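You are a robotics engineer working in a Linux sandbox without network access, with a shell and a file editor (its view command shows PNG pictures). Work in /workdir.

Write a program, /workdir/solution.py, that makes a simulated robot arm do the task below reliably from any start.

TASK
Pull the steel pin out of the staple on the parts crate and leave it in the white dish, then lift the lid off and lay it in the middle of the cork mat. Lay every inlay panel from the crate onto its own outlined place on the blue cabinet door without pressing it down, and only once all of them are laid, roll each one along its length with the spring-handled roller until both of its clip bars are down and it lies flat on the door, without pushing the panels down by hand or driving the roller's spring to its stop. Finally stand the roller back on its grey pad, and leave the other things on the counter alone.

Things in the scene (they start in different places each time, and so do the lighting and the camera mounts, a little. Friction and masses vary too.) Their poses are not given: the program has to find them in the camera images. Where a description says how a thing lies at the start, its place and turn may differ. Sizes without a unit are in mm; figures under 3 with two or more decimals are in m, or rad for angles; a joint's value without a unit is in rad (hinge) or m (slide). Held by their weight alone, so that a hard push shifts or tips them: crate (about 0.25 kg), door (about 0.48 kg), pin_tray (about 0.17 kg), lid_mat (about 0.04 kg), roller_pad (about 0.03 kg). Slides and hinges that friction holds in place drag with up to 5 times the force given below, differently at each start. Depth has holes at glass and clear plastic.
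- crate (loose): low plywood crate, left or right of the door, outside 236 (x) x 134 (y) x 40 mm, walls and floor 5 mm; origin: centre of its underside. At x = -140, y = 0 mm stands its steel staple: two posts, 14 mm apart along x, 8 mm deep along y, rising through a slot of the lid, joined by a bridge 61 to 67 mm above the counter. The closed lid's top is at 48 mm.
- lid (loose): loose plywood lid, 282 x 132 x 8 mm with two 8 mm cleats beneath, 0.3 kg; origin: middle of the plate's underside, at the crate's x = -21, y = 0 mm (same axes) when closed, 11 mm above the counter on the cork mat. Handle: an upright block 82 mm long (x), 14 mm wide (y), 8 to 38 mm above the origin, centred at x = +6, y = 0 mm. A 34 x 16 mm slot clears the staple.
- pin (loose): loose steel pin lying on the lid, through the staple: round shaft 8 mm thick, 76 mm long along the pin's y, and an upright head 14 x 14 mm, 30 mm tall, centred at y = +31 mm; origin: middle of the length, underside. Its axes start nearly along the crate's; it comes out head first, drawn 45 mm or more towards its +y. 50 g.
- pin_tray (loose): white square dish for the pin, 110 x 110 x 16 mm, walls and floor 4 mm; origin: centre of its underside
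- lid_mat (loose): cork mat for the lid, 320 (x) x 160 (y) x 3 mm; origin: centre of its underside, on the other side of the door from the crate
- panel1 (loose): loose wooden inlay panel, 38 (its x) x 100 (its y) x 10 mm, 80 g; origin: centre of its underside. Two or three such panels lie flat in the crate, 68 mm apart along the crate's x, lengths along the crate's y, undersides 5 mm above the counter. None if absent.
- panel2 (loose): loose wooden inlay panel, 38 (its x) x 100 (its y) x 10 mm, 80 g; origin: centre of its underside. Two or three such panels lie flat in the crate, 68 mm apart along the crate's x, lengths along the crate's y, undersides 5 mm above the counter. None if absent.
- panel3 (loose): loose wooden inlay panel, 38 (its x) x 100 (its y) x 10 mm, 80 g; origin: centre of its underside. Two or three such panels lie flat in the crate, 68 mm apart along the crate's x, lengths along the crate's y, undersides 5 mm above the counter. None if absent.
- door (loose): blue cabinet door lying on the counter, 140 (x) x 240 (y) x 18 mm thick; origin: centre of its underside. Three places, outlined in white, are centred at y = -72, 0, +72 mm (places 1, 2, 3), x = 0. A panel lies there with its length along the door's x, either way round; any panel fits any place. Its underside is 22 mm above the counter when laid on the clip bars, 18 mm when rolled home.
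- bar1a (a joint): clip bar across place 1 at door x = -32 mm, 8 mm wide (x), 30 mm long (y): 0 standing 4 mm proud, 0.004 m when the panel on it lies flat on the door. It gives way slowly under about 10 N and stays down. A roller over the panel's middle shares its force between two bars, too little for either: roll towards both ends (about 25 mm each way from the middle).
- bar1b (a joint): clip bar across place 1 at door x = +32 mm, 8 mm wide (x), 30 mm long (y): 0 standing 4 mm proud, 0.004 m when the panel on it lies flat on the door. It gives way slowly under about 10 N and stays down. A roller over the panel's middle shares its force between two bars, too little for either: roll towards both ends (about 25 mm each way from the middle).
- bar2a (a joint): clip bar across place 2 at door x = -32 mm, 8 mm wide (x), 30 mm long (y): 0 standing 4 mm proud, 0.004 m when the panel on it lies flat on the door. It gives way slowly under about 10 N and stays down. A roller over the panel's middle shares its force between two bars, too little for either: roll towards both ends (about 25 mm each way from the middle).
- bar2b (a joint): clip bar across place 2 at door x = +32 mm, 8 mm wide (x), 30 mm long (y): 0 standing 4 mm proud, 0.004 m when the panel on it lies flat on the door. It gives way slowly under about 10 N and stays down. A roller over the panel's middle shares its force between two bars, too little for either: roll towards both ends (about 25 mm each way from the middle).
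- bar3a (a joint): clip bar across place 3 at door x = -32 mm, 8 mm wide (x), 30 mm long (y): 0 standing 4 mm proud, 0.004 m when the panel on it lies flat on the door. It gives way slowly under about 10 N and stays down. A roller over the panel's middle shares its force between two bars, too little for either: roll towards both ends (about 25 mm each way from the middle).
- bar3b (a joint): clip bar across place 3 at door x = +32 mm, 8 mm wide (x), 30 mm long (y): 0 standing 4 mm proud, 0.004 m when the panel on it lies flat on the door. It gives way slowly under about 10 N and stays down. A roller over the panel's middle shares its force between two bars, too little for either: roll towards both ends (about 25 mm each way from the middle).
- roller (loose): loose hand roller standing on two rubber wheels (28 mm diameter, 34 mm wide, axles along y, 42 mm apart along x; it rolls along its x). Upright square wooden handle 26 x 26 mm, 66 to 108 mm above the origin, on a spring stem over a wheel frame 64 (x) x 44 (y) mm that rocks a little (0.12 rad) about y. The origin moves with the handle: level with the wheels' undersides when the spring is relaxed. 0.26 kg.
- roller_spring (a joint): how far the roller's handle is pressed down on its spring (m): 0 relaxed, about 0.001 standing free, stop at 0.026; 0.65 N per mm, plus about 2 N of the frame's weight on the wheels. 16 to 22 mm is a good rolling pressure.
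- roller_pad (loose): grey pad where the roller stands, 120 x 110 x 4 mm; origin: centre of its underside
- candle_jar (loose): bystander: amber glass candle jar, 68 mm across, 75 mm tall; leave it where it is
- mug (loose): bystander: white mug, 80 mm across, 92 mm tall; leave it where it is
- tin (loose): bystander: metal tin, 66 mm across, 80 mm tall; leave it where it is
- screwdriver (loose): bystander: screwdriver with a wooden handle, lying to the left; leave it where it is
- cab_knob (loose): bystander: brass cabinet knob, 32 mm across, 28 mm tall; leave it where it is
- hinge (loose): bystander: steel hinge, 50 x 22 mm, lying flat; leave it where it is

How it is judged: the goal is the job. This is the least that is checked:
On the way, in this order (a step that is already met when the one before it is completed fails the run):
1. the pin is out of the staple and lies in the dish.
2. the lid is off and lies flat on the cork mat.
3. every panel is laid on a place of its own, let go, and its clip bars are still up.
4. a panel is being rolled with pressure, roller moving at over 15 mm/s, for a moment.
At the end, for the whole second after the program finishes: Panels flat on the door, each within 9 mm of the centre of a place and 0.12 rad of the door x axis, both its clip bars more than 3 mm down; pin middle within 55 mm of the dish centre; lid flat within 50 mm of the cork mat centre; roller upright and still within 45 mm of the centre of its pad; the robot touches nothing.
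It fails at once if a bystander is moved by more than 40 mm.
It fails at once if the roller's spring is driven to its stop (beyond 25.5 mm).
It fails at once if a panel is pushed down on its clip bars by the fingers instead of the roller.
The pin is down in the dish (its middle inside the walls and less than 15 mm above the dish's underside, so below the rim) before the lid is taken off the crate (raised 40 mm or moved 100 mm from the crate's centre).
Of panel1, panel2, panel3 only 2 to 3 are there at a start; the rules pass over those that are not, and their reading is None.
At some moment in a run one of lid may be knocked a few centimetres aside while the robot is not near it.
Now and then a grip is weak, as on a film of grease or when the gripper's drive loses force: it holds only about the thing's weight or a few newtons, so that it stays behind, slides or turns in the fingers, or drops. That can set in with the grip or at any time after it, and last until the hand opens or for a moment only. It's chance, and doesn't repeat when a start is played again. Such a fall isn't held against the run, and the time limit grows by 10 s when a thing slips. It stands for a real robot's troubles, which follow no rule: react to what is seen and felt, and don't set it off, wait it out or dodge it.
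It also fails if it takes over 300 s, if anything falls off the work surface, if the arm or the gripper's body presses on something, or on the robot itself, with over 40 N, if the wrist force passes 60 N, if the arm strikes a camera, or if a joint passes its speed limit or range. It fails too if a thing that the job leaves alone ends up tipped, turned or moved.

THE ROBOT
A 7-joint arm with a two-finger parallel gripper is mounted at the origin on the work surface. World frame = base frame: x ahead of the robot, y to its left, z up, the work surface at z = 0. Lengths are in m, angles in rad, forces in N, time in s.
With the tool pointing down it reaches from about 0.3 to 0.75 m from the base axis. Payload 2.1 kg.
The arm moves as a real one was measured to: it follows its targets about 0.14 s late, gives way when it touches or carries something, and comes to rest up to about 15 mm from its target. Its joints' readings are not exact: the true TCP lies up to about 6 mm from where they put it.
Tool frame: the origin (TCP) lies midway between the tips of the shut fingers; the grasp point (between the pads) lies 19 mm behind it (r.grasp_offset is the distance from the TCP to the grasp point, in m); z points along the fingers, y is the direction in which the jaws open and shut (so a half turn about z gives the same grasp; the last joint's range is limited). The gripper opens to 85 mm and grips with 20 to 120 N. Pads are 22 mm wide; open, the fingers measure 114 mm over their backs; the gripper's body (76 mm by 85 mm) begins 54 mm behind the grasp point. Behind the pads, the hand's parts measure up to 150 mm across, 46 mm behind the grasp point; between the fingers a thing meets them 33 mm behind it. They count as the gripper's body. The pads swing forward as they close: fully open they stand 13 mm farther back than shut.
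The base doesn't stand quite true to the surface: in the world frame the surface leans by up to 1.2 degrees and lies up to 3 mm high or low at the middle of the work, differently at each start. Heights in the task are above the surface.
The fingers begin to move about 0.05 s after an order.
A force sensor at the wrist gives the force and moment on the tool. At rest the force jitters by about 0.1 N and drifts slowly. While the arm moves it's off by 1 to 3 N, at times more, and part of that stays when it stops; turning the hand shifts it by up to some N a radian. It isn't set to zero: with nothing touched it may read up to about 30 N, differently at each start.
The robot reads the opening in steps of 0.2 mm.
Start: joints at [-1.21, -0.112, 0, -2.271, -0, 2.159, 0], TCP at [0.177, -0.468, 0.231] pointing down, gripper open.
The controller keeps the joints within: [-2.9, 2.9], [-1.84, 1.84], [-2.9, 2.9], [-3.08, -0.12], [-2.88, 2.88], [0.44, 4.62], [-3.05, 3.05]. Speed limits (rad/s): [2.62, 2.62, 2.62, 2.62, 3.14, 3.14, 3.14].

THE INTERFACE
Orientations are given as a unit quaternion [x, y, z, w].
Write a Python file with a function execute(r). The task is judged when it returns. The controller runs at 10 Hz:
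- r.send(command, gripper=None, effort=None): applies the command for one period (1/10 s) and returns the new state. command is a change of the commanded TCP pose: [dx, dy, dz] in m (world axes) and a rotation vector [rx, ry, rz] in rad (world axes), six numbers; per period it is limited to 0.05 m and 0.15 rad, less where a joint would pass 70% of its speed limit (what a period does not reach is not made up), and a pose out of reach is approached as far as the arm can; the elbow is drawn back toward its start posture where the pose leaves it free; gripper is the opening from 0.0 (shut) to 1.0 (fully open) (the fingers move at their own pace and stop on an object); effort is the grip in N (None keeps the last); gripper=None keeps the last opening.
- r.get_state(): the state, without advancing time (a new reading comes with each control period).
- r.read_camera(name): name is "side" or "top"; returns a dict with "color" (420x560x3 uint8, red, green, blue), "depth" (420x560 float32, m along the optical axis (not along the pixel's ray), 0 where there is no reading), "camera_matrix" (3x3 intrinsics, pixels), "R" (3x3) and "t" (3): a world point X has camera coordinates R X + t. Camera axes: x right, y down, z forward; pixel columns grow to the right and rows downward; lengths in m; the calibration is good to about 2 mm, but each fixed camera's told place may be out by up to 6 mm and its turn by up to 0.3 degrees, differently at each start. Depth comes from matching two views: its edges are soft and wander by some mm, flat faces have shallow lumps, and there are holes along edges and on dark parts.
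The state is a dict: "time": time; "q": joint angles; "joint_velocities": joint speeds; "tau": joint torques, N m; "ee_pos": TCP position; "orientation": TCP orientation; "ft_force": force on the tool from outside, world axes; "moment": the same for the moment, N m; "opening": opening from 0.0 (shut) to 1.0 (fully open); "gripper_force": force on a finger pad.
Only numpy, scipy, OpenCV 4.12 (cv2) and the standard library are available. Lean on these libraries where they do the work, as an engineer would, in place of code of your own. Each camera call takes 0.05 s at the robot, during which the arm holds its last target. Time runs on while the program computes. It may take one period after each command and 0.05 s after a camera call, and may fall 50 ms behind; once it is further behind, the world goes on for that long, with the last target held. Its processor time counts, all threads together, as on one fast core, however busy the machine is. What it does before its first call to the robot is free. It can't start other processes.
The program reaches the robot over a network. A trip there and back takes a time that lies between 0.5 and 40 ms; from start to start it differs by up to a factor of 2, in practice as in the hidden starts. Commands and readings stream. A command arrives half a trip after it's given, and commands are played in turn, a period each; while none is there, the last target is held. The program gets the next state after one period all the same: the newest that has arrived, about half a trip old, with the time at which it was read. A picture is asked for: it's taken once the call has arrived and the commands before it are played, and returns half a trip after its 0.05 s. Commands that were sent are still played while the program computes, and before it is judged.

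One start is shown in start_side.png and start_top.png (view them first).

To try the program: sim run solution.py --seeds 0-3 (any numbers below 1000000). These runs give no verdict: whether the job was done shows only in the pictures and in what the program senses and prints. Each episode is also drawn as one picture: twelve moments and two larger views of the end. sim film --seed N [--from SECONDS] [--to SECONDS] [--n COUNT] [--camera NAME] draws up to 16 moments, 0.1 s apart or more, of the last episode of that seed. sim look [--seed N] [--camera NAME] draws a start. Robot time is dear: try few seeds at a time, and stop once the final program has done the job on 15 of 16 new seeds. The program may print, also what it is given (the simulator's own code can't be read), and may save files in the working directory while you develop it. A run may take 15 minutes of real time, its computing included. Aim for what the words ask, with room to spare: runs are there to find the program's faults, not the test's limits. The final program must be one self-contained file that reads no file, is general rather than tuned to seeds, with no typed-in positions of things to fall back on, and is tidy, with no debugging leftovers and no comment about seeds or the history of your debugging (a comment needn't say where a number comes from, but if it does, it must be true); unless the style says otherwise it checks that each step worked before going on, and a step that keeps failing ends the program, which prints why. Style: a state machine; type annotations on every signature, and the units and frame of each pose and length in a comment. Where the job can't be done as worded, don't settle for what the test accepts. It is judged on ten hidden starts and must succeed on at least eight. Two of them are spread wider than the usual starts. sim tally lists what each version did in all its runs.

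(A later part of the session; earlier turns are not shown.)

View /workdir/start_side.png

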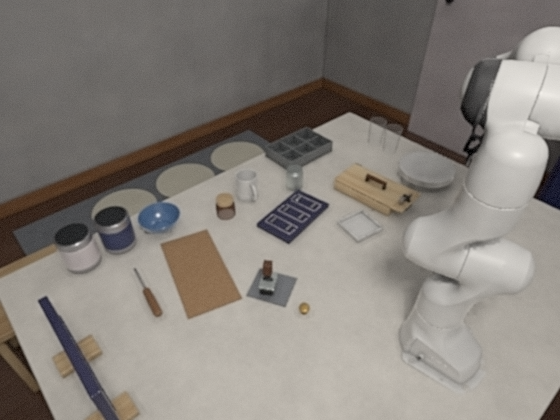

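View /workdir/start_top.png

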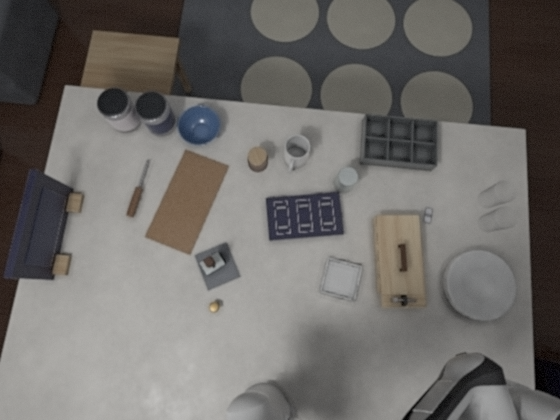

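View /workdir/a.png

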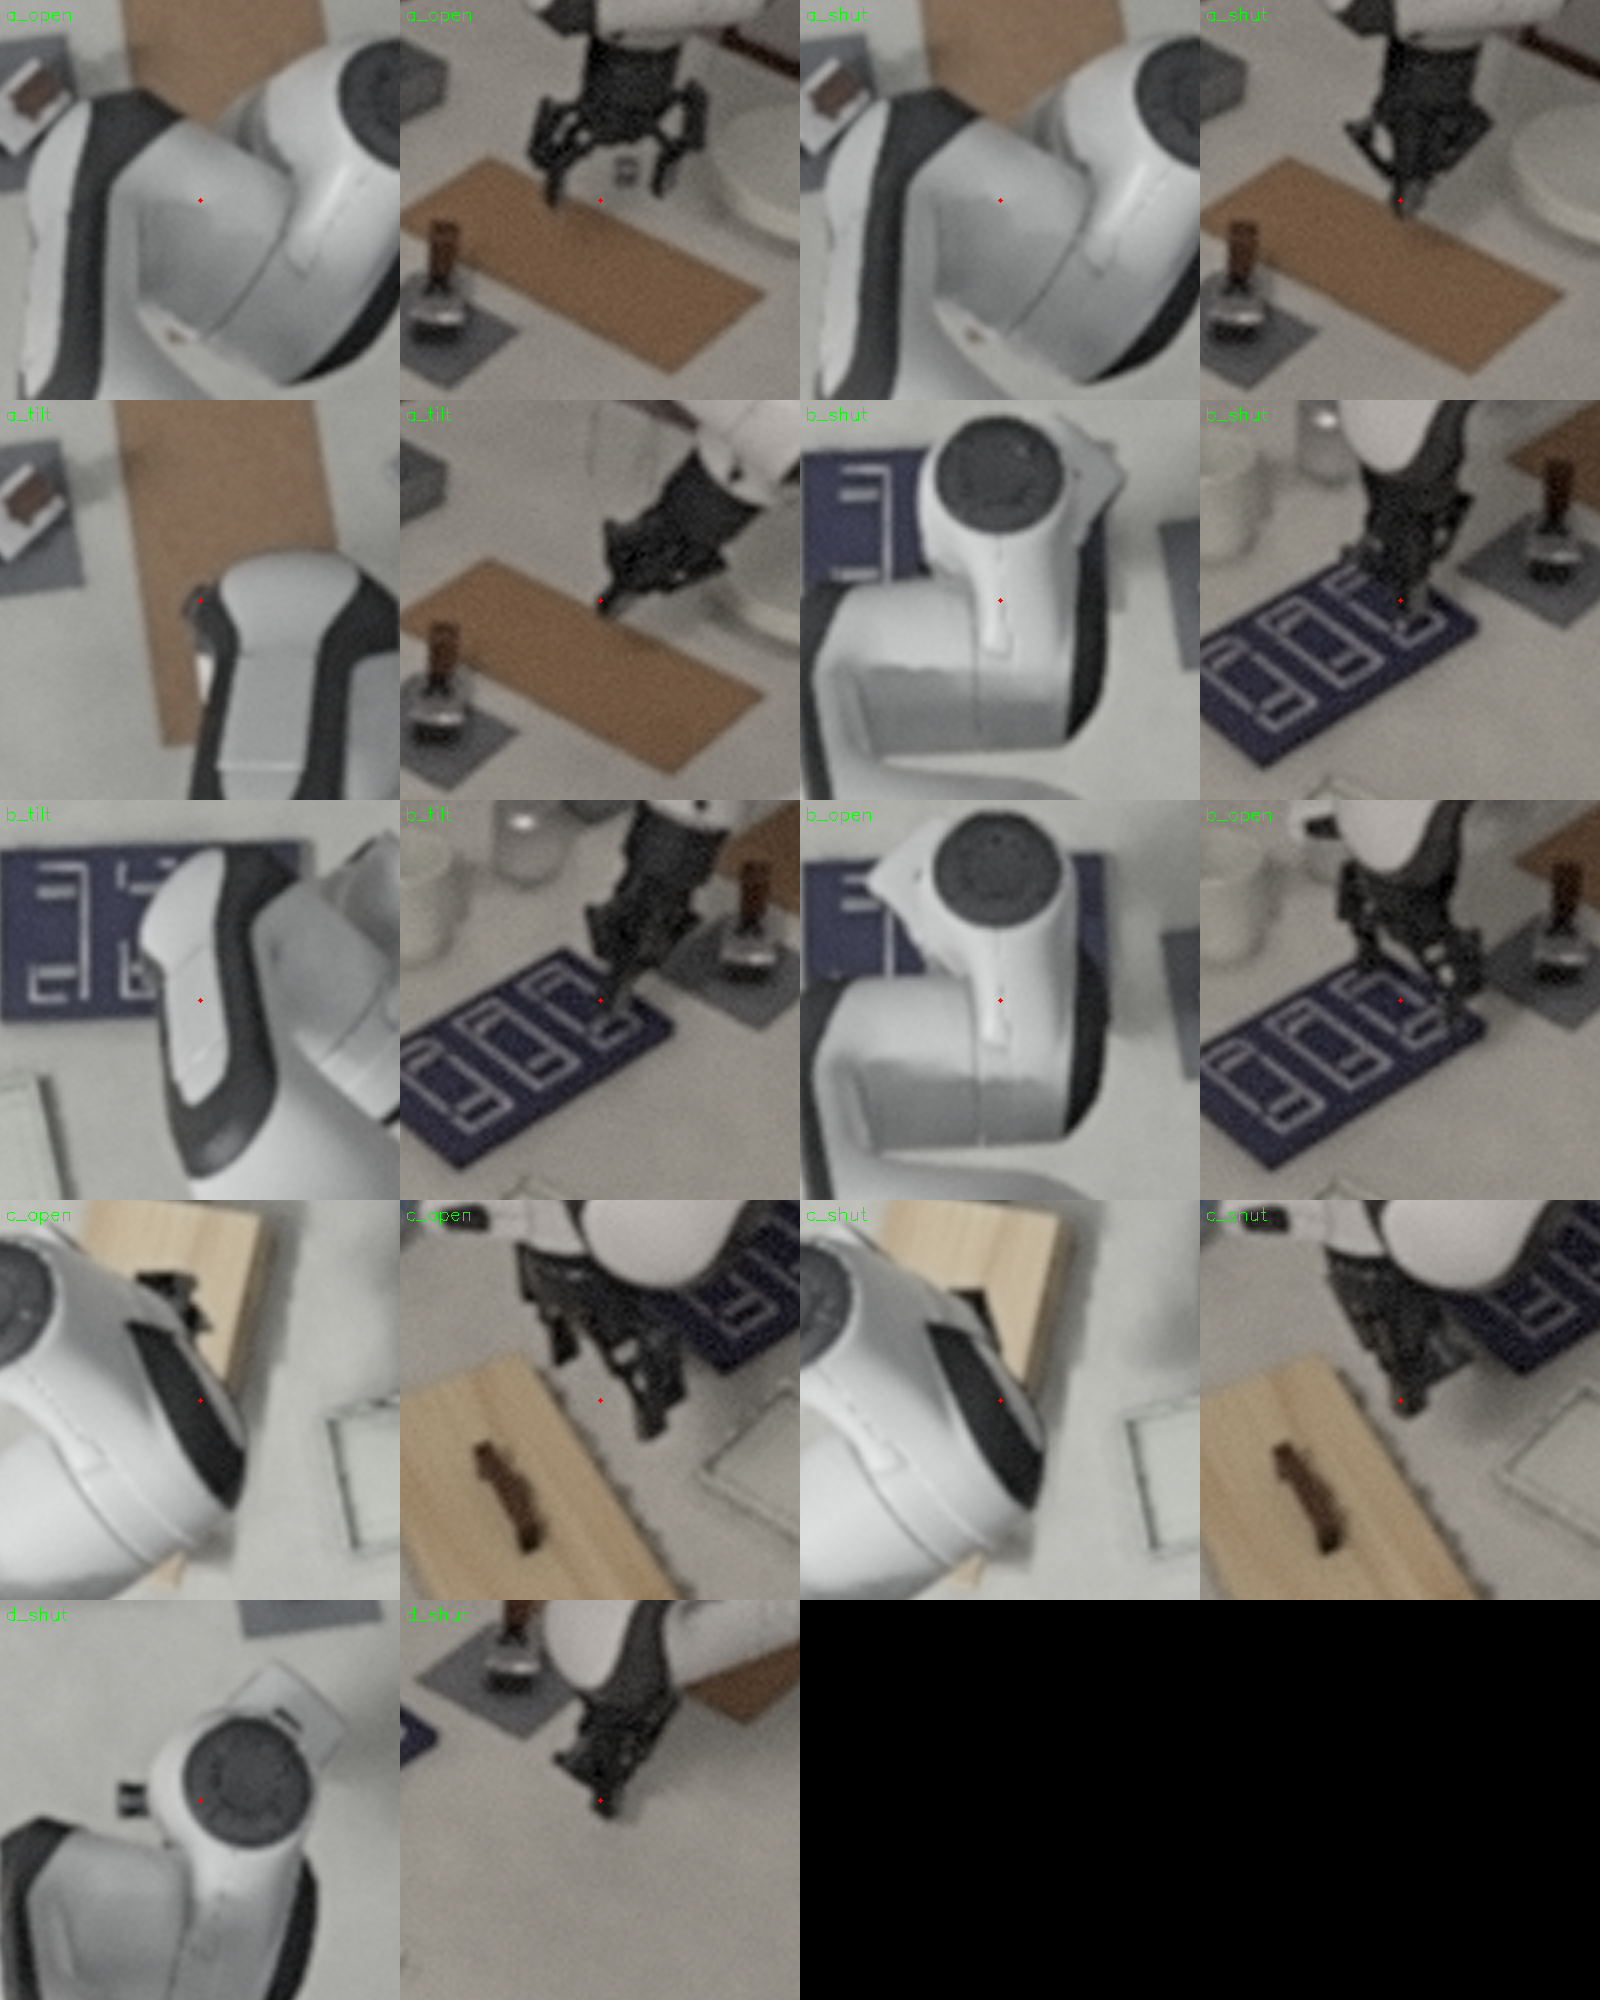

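```bash
cd /workdir; cat > id.py <<'E'
import pickle,numpy as np
from scipy.spatial.transform import Rotation as Ro
from scipy.optimize import least_squares
np.set_printoptions(suppress=True,linewidth=200,precision=4)
log,ims=pickle.load(open('data/ex1.pkl','rb'))
DH=[(0,.333,0),(0,0,-np.pi/2),(0,.316,np.pi/2),(.0825,0,np.pi/2),(-.0825,.384,-np.pi/2),(0,0,np.pi/2),(.088,0,np.pi/2)]
def fk(q):
    T=np.eye(4);O=[];Z=[]
    for (a,d,al),t in zip(DH,q):
        c,s,ca,sa=np.cos(t),np.sin(t),np.cos(al),np.sin(al)
        T=T@np.array([[c,-s,0,a],[s*ca,c*ca,-sa,-sa*d],[s*sa,c*sa,ca,ca*d],[0,0,0,1]]);O.append(T[:3,3]);Z.append(T[:3,2])
    return T,np.array(O),np.array(Z)
for k in (0,100,200):
    s=log[k][3];T,O,Z=fk(s['q']);print(T[:3,:3].T@(s['ee_pos']-T[:3,3]),(Ro.from_matrix(T[:3,:3]).inv()*Ro.from_quat(s['orientation'])).as_rotvec())
def jac(s):
    T,O,Z=fk(s['q']);return np.vstack([np.cross(Z,s['ee_pos']-O).T,Z.T])
Q=np.array([l[3]['q'] for l in log]);tau=np.array([l[3]['tau'] for l in log])
E=np.array([np.r_[p-s['ee_pos'],(Ro.from_quat(q)*Ro.from_quat(s['orientation']).inv()).as_rotvec()] for t,p,q,s in log])
for k,l in enumerate(log):
    if (l[0].startswith('ramp') or l[0]=='touch') and k%4==0 and k<len(log)-45:
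        J=jac(l[3]);print(l[0],np.round(np.linalg.pinv(J)@E[k]*1e3,1),np.round((Q[k]-Q[k-1])*1e3,1),np.round(tau[k],1))
print(Q[::20])
E
python3 id.py
```

```text
[ 0.     -0.      0.2804] [ 0. -0.  0.]
[ 0.     -0.      0.2804] [0. 0. 0.]
[ 0.     -0.      0.2804] [0. 0. 0.]
ramp0 [  0.4   5.4  -5.8  11.4  21.3  -2.5 -28.8] [-1.7  0.   2.4  1.   0.7  0.  -0. ] [ -1.7 -20.6   0.5  15.8   1.2   2.6  -0.4]
ramp0 [  0.6  11.   -5.7  14.6  21.9  -4.2 -29.1] [-1.8 -0.   2.4  0.9  0.6  0.  -0. ] [ -1.7 -20.4   0.5  15.9   1.2   2.4  -0.4]
ramp0 [  0.8  16.5  -5.6  18.   22.5  -5.9 -29.4] [-1.8  0.   2.3  1.   0.6  0.   0. ] [ -1.7 -20.1   0.4  16.    1.2   2.4  -0.4]
ramp0 [  0.9  20.7  -5.4  20.8  23.1  -7.7 -29.5] [-1.7  0.8  2.2  1.3  0.5  0.  -0. ] [ -1.7 -20.1   0.4  16.    1.2   2.3  -0.4]
ramp0 [  0.6  20.2  -5.   21.2  23.5  -9.5 -29.4] [-1.6  1.6  2.1  1.8  0.4 -0.  -0. ] [ -1.7 -20.3   0.4  16.    1.2   2.2  -0.4]
ramp0 [  0.3  19.7  -4.5  21.5  23.8 -11.5 -29.1] [-1.5  1.4  2.   1.7  0.4  0.   0. ] [ -1.7 -20.6   0.4  16.1   1.2   2.1  -0.4]
ramp0 [ -0.8  13.1  -5.1  14.   22.9 -10.6 -29.7] [-1.7  0.2  1.4  0.  -0.  -0.  -0. ] [ -1.7 -20.7   0.4  15.8   1.2   2.1  -0.4]
ramp0 [ -1.    7.8  -5.2   6.8  21.9  -7.9 -30.4] [-1.5 -0.   1.2  0.   0.  -0.3 -0.3] [ -1.7 -20.8   0.4  15.3   1.2   2.1  -0.4]
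ramp0 [ -1.3   2.4  -5.3  -0.3  21.1  -5.  -30. ] [-1.4  0.   0.9 -0.   0.  -0.3 -0.4] [ -1.7 -20.9   0.4  14.7   1.2   2.1  -0.4]
ramp0 [ -1.5  -3.   -5.4  -7.5  20.3  -2.1 -29.5] [-1.2  0.   0.8 -0.  -0.  -0.3 -0.4] [ -1.7 -21.    0.4  14.2   1.2   2.1  -0.4]
ramp0 [ -1.6  -8.3  -5.5 -11.8  19.5  -0.2 -29.1] [-1.1  0.   0.6 -1.   0.  -0.  -0.4] [ -1.7 -21.3   0.4  14.1   1.1   2.2  -0.4]
ramp0 [ -1.8 -13.6  -5.5 -15.1  18.7   1.7 -28.6] [-0.9  0.   0.5 -0.9  0.  -0.  -0.4] [ -1.7 -21.6   0.4  14.    1.1   2.3  -0.4]
ramp1 [ -0.4 -17.   -3.9 -16.2  18.6   2.8 -25.2] [-0.5 -0.   0.9 -0.7  0.  -0.  -0. ] [ -1.6 -21.8   0.4  14.    1.1   2.4  -0.3]
ramp1 [ -0.1 -18.5  -3.2 -17.1  18.9   3.3 -19.3] [ 0.   0.   1.4 -0.2  0.3 -0.  -0. ] [ -1.6 -21.8   0.4  14.    1.2   2.4  -0.2]
ramp1 [  0.2 -19.9  -2.4 -18.   17.8   3.7 -13.5] [ 0.   0.   1.3 -0.3  0.5  0.   0. ] [ -1.6 -21.9   0.4  13.9   1.2   2.4  -0.1]
ramp1 [  0.7 -21.3  -1.5 -18.9  16.9   4.2  -7.7] [-0.   0.   1.3 -0.3  0.4  0.   0. ] [ -1.5 -22.    0.4  13.9   1.2   2.5   0. ]
ramp1 [  1.2 -22.7  -0.5 -19.7  16.    4.6  -1.9] [ 0.   0.   1.3 -0.2  0.4 -0.  -0. ] [ -1.4 -22.1   0.4  13.9   1.2   2.5   0.1]
ramp1 [  1.8 -24.1   0.6 -20.6  15.3   5.    3.9] [-0.   0.   1.2 -0.2  0.4  0.  -0. ] [ -1.2 -22.1   0.4  13.9   1.2   2.5   0.2]
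ramp1 [  1.1 -24.7   0.1 -20.5  14.6   5.3   6.6] [-0.  -0.   1.1 -0.2  0.3  0.   0. ] [ -1.1 -22.2   0.3  13.8   1.2   2.6   0.3]
ramp1 [ -2.1 -23.4  -3.4 -18.7  13.8   4.8   0.5] [ 0.   0.  -0.  -0.   0.1 -0.  -0. ] [ -1.6 -22.1  -0.1  14.    1.2   2.6   0.3]
ramp1 [ -4.2 -22.1  -5.8 -16.9  13.4   4.4  -5.7] [-1.1  0.   0.  -0.   0.   0.   0. ] [ -1.7 -22.1  -0.4  14.1   1.2   2.6   0.1]
ramp1 [ -4.8 -20.7  -6.8 -15.1  13.2   4.  -12. ] [-1.1 -0.  -0.  -0.  -0.  -0.   0. ] [ -1.7 -22.2  -0.6  14.3   1.1   2.6   0. ]
ramp1 [ -5.6 -19.3  -8.  -13.2  13.1   3.5 -18.3] [-1.1  0.  -0.  -0.   0.  -0.   0. ] [ -1.7 -22.1  -0.7  14.4   1.    2.6  -0.1]
ramp1 [ -6.1 -17.9  -8.9 -11.3  12.9   3.  -24.5] [-0.9  0.  -0.4 -0.  -0.  -0.  -0. ] [ -1.7 -22.1  -0.8  14.6   1.    2.6  -0.3]
ramp1 [ -6.5 -16.4  -9.6  -9.3  12.6   2.6 -30.5] [-0.9 -0.  -0.4  0.  -0.  -0.  -0.1] [ -1.7 -22.1  -0.8  14.8   0.9   2.6  -0.4]
ramp2 [ -5.2 -25.3  -8.3  -9.6  12.6  -6.  -29.1] [-0. -0.  0.  0.  0.  0. -0.] [ -1.7 -22.6  -0.7  15.    0.9   2.5  -0.4]
ramp2 [ -5.1 -34.2  -8.1 -10.   12.4 -14.5 -28.9] [-0.1 -0.  -0.   0.   0.   0.  -0.1] [ -1.7 -23.2  -0.6  15.3   0.9   2.4  -0.4]
ramp2 [ -4.6 -39.5  -8.  -10.3  12.3 -23.  -28.6] [-0.1 -1.6  0.  -0.  -0.   0.  -0.1] [ -1.7 -23.2  -0.5  15.3   0.9   2.1  -0.4]
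ramp2 [ -4.2 -40.3  -8.  -10.4  11.9 -25.5 -28. ] [-0.1 -2.2  0.  -0.   0.  -2.2 -0.1] [ -1.7 -23.1  -0.4  15.4   0.9   2.1  -0.4]
ramp2 [ -3.8 -40.2  -8.1 -10.5  11.2 -25.4 -27.2] [-0.1 -2.2  0.  -0.   0.  -2.2 -0.1] [ -1.7 -22.9  -0.4  15.6   0.8   2.1  -0.4]
ramp2 [ -3.4 -40.3  -8.2 -10.4  10.7 -25.4 -26.5] [-0.1 -2.2 -0.   0.  -0.  -2.2 -0.1] [ -1.7 -22.8  -0.3  15.7   0.9   2.1  -0.4]
ramp2 [ -3.1 -30.7  -8.2 -10.2  10.5 -16.6 -26.1] [-0.1 -0.  -0.   0.   0.  -0.  -0.1] [ -1.7 -22.3  -0.2  15.6   0.8   2.1  -0.4]
ramp2 [ -2.9 -22.   -8.  -10.1  10.7  -8.1 -25.9] [-0.1  0.  -0.   0.   0.  -0.  -0.1] [ -1.7 -21.7  -0.2  15.3   0.8   2.3  -0.4]
ramp2 [ -2.8 -13.3  -7.9  -9.9  10.9   0.5 -25.7] [-0.1  0.  -0.  -0.  -0.  -0.  -0.1] [ -1.6 -21.1  -0.1  15.    0.9   2.4  -0.4]
ramp2 [ -2.6  -4.6  -7.8  -9.8  11.1   9.1 -25.5] [-0.1  0.   0.   0.  -0.  -0.  -0.1] [ -1.7 -20.5  -0.1  14.7   0.9   2.5  -0.4]
ramp2 [ -2.4   4.1  -7.6  -9.5  11.2  17.6 -25.4] [-0.1  0.   0.  -0.1 -0.  -0.  -0.1] [ -1.7 -19.9  -0.   14.5   0.9   2.7  -0.4]
ramp2 [ -2.3  10.8  -7.5  -8.   11.5  23.7 -25.4] [-0.   1.4  0.  -0.2  0.   1.7 -0. ] [ -1.7 -19.7   0.   14.4   0.9   2.8  -0.4]
touch [ -2.4  13.1  -7.1  -7.5  12.3  25.4 -25.7] [-0.   2.8 -0.  -0.  -0.   2.9 -0. ] [ -1.7 -19.9   0.1  14.2   0.9   2.8  -0.4]
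touch [ -2.6  13.8  -6.4  -6.7  13.4  25.2 -26.4] [-0.   3.8  0.  -0.  -0.   3.8 -0. ] [ -1.7 -20.2   0.1  14.1   0.9   2.8  -0.4]
touch [ -3.   14.3  -5.6  -5.8  14.6  24.8 -27.1] [-0.   3.6  0.  -0.  -0.   3.6 -0. ] [ -1.7 -20.5   0.1  13.9   0.9   2.8  -0.4]
touch [ -3.4  15.1  -4.7  -4.7  15.9  24.4 -27.9] [-0.   3.6  0.   0.   0.   3.7 -0. ] [ -1.7 -20.7   0.2  13.7   0.9   2.8  -0.4]
touch [ -3.9  16.   -3.7  -3.4  17.2  23.8 -28.7] [-0.1  3.6 -0.  -0.   0.   3.7 -0. ] [ -1.7 -20.9   0.2  13.6   0.9   2.8  -0.4]
touch [ -4.7  16.9  -2.5  -2.   18.5  23.2 -29.5] [-0.   3.6  0.  -0.  -0.   3.7 -0. ] [ -1.7 -21.1   0.2  13.4   0.9   2.8  -0.4]
touch [ -5.6  18.   -1.1  -0.3  19.8  22.5 -30.4] [-0.   3.6  0.  -0.   0.   3.7 -0. ] [ -1.7 -21.4   0.3  13.3   0.9   2.8  -0.4]
touch [ -6.8  19.2   0.5   1.5  21.1  21.8 -31.3] [-0.   3.6  0.   0.  -0.   3.7 -0. ] [ -1.7 -21.6   0.3  13.1   0.9   2.8  -0.4]
touch [ -8.2  20.5   2.3   3.5  22.3  20.9 -32.1] [-0.   3.6 -0.   0.   0.   3.7 -0. ] [ -1.7 -21.8   0.3  13.    0.9   2.8  -0.4]
touch [ -9.9  21.9   4.3   5.6  23.4  20.  -32.9] [-0.   3.6  0.  -0.   0.   3.6 -0. ] [ -1.7 -22.    0.3  12.9   0.9   2.8  -0.4]
touch [-11.8  23.8   6.4   8.   24.3  19.2 -33.5] [-0.   3.2  0.   0.   0.   3.5 -0. ] [ -1.8 -21.8   0.3  12.7   0.9   2.8  -0.4]
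[[-1.21   -0.1122  0.     -2.271  -0.      2.1591 -0.    ]
 [-0.8222  0.0159  0.2293 -2.2066 -0.      2.2196 -0.0608]
 [-0.7063  0.1631  0.1205 -2.2298 -0.0112  2.3807 -0.0693]
 [-0.7348  0.1454  0.0656 -2.3073  0.4911  2.5014 -0.5549]
 [-0.6738  0.0558  0.1772 -2.4189  0.5756  2.5472 -0.6383]
 [-0.2437  0.0517  0.2418 -2.3153 -0.0032  2.3737 -0.0041]
 [-0.2243  0.2129  0.1472 -2.3204  0.335   2.4821 -0.3428]
 [-0.3547  0.2739  0.1881 -2.2367  0.5423  2.3185 -0.7336]
 [-0.1975  0.2571  0.1861 -2.2619  0.0043  2.4722 -1.4437]
 [-0.0076  0.1627  0.1367 -2.3216 -0.0356  2.4795 -1.43  ]
 [ 0.3755  0.0447  0.2085 -2.1855 -0.0257  2.2347 -0.9852]
 [ 0.4809  0.1671  0.1023 -2.2266 -0.0257  2.3817 -0.9829]
 [ 0.4057 -0.0958 -0.0799 -2.5432 -0.0173  2.4229 -0.6194]
 [-0.1044 -0.3547 -0.1826 -2.766  -0.0821  2.4051 -0.2302]
 [-0.1455 -0.0503 -0.1313 -2.8471 -0.0401  2.792  -0.2362]
 [-0.1815 -0.0432 -0.0849 -2.8264 -0.0289  2.792  -0.2365]
 [-0.2109 -0.0336 -0.0575 -2.8156 -0.0265  2.7889 -0.2399]
 [-0.2226 -0.0336 -0.0392 -2.8279 -0.0244  2.7888 -0.2443]
 [-0.2226 -0.0336 -0.0191 -2.8319 -0.0174  2.7888 -0.2443]
 [-0.2417 -0.0336 -0.0215 -2.8319 -0.0172  2.7888 -0.2444]
 [-0.2457 -0.0538 -0.022  -2.8319 -0.0172  2.7738 -0.2469]
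 [-0.2474 -0.0676 -0.022  -2.8319 -0.0172  2.7605 -0.2483]
 [-0.2483 -0.0268 -0.022  -2.8334 -0.0172  2.802  -0.2492]
 [-0.249   0.0458 -0.022  -2.8334 -0.0172  2.8753 -0.2496]
 [-0.2493  0.0888 -0.0219 -2.8334 -0.0172  2.9191 -0.2503]
 [-0.2499  0.0889 -0.0214 -2.8346 -0.0172  2.922  -0.2503]]
```

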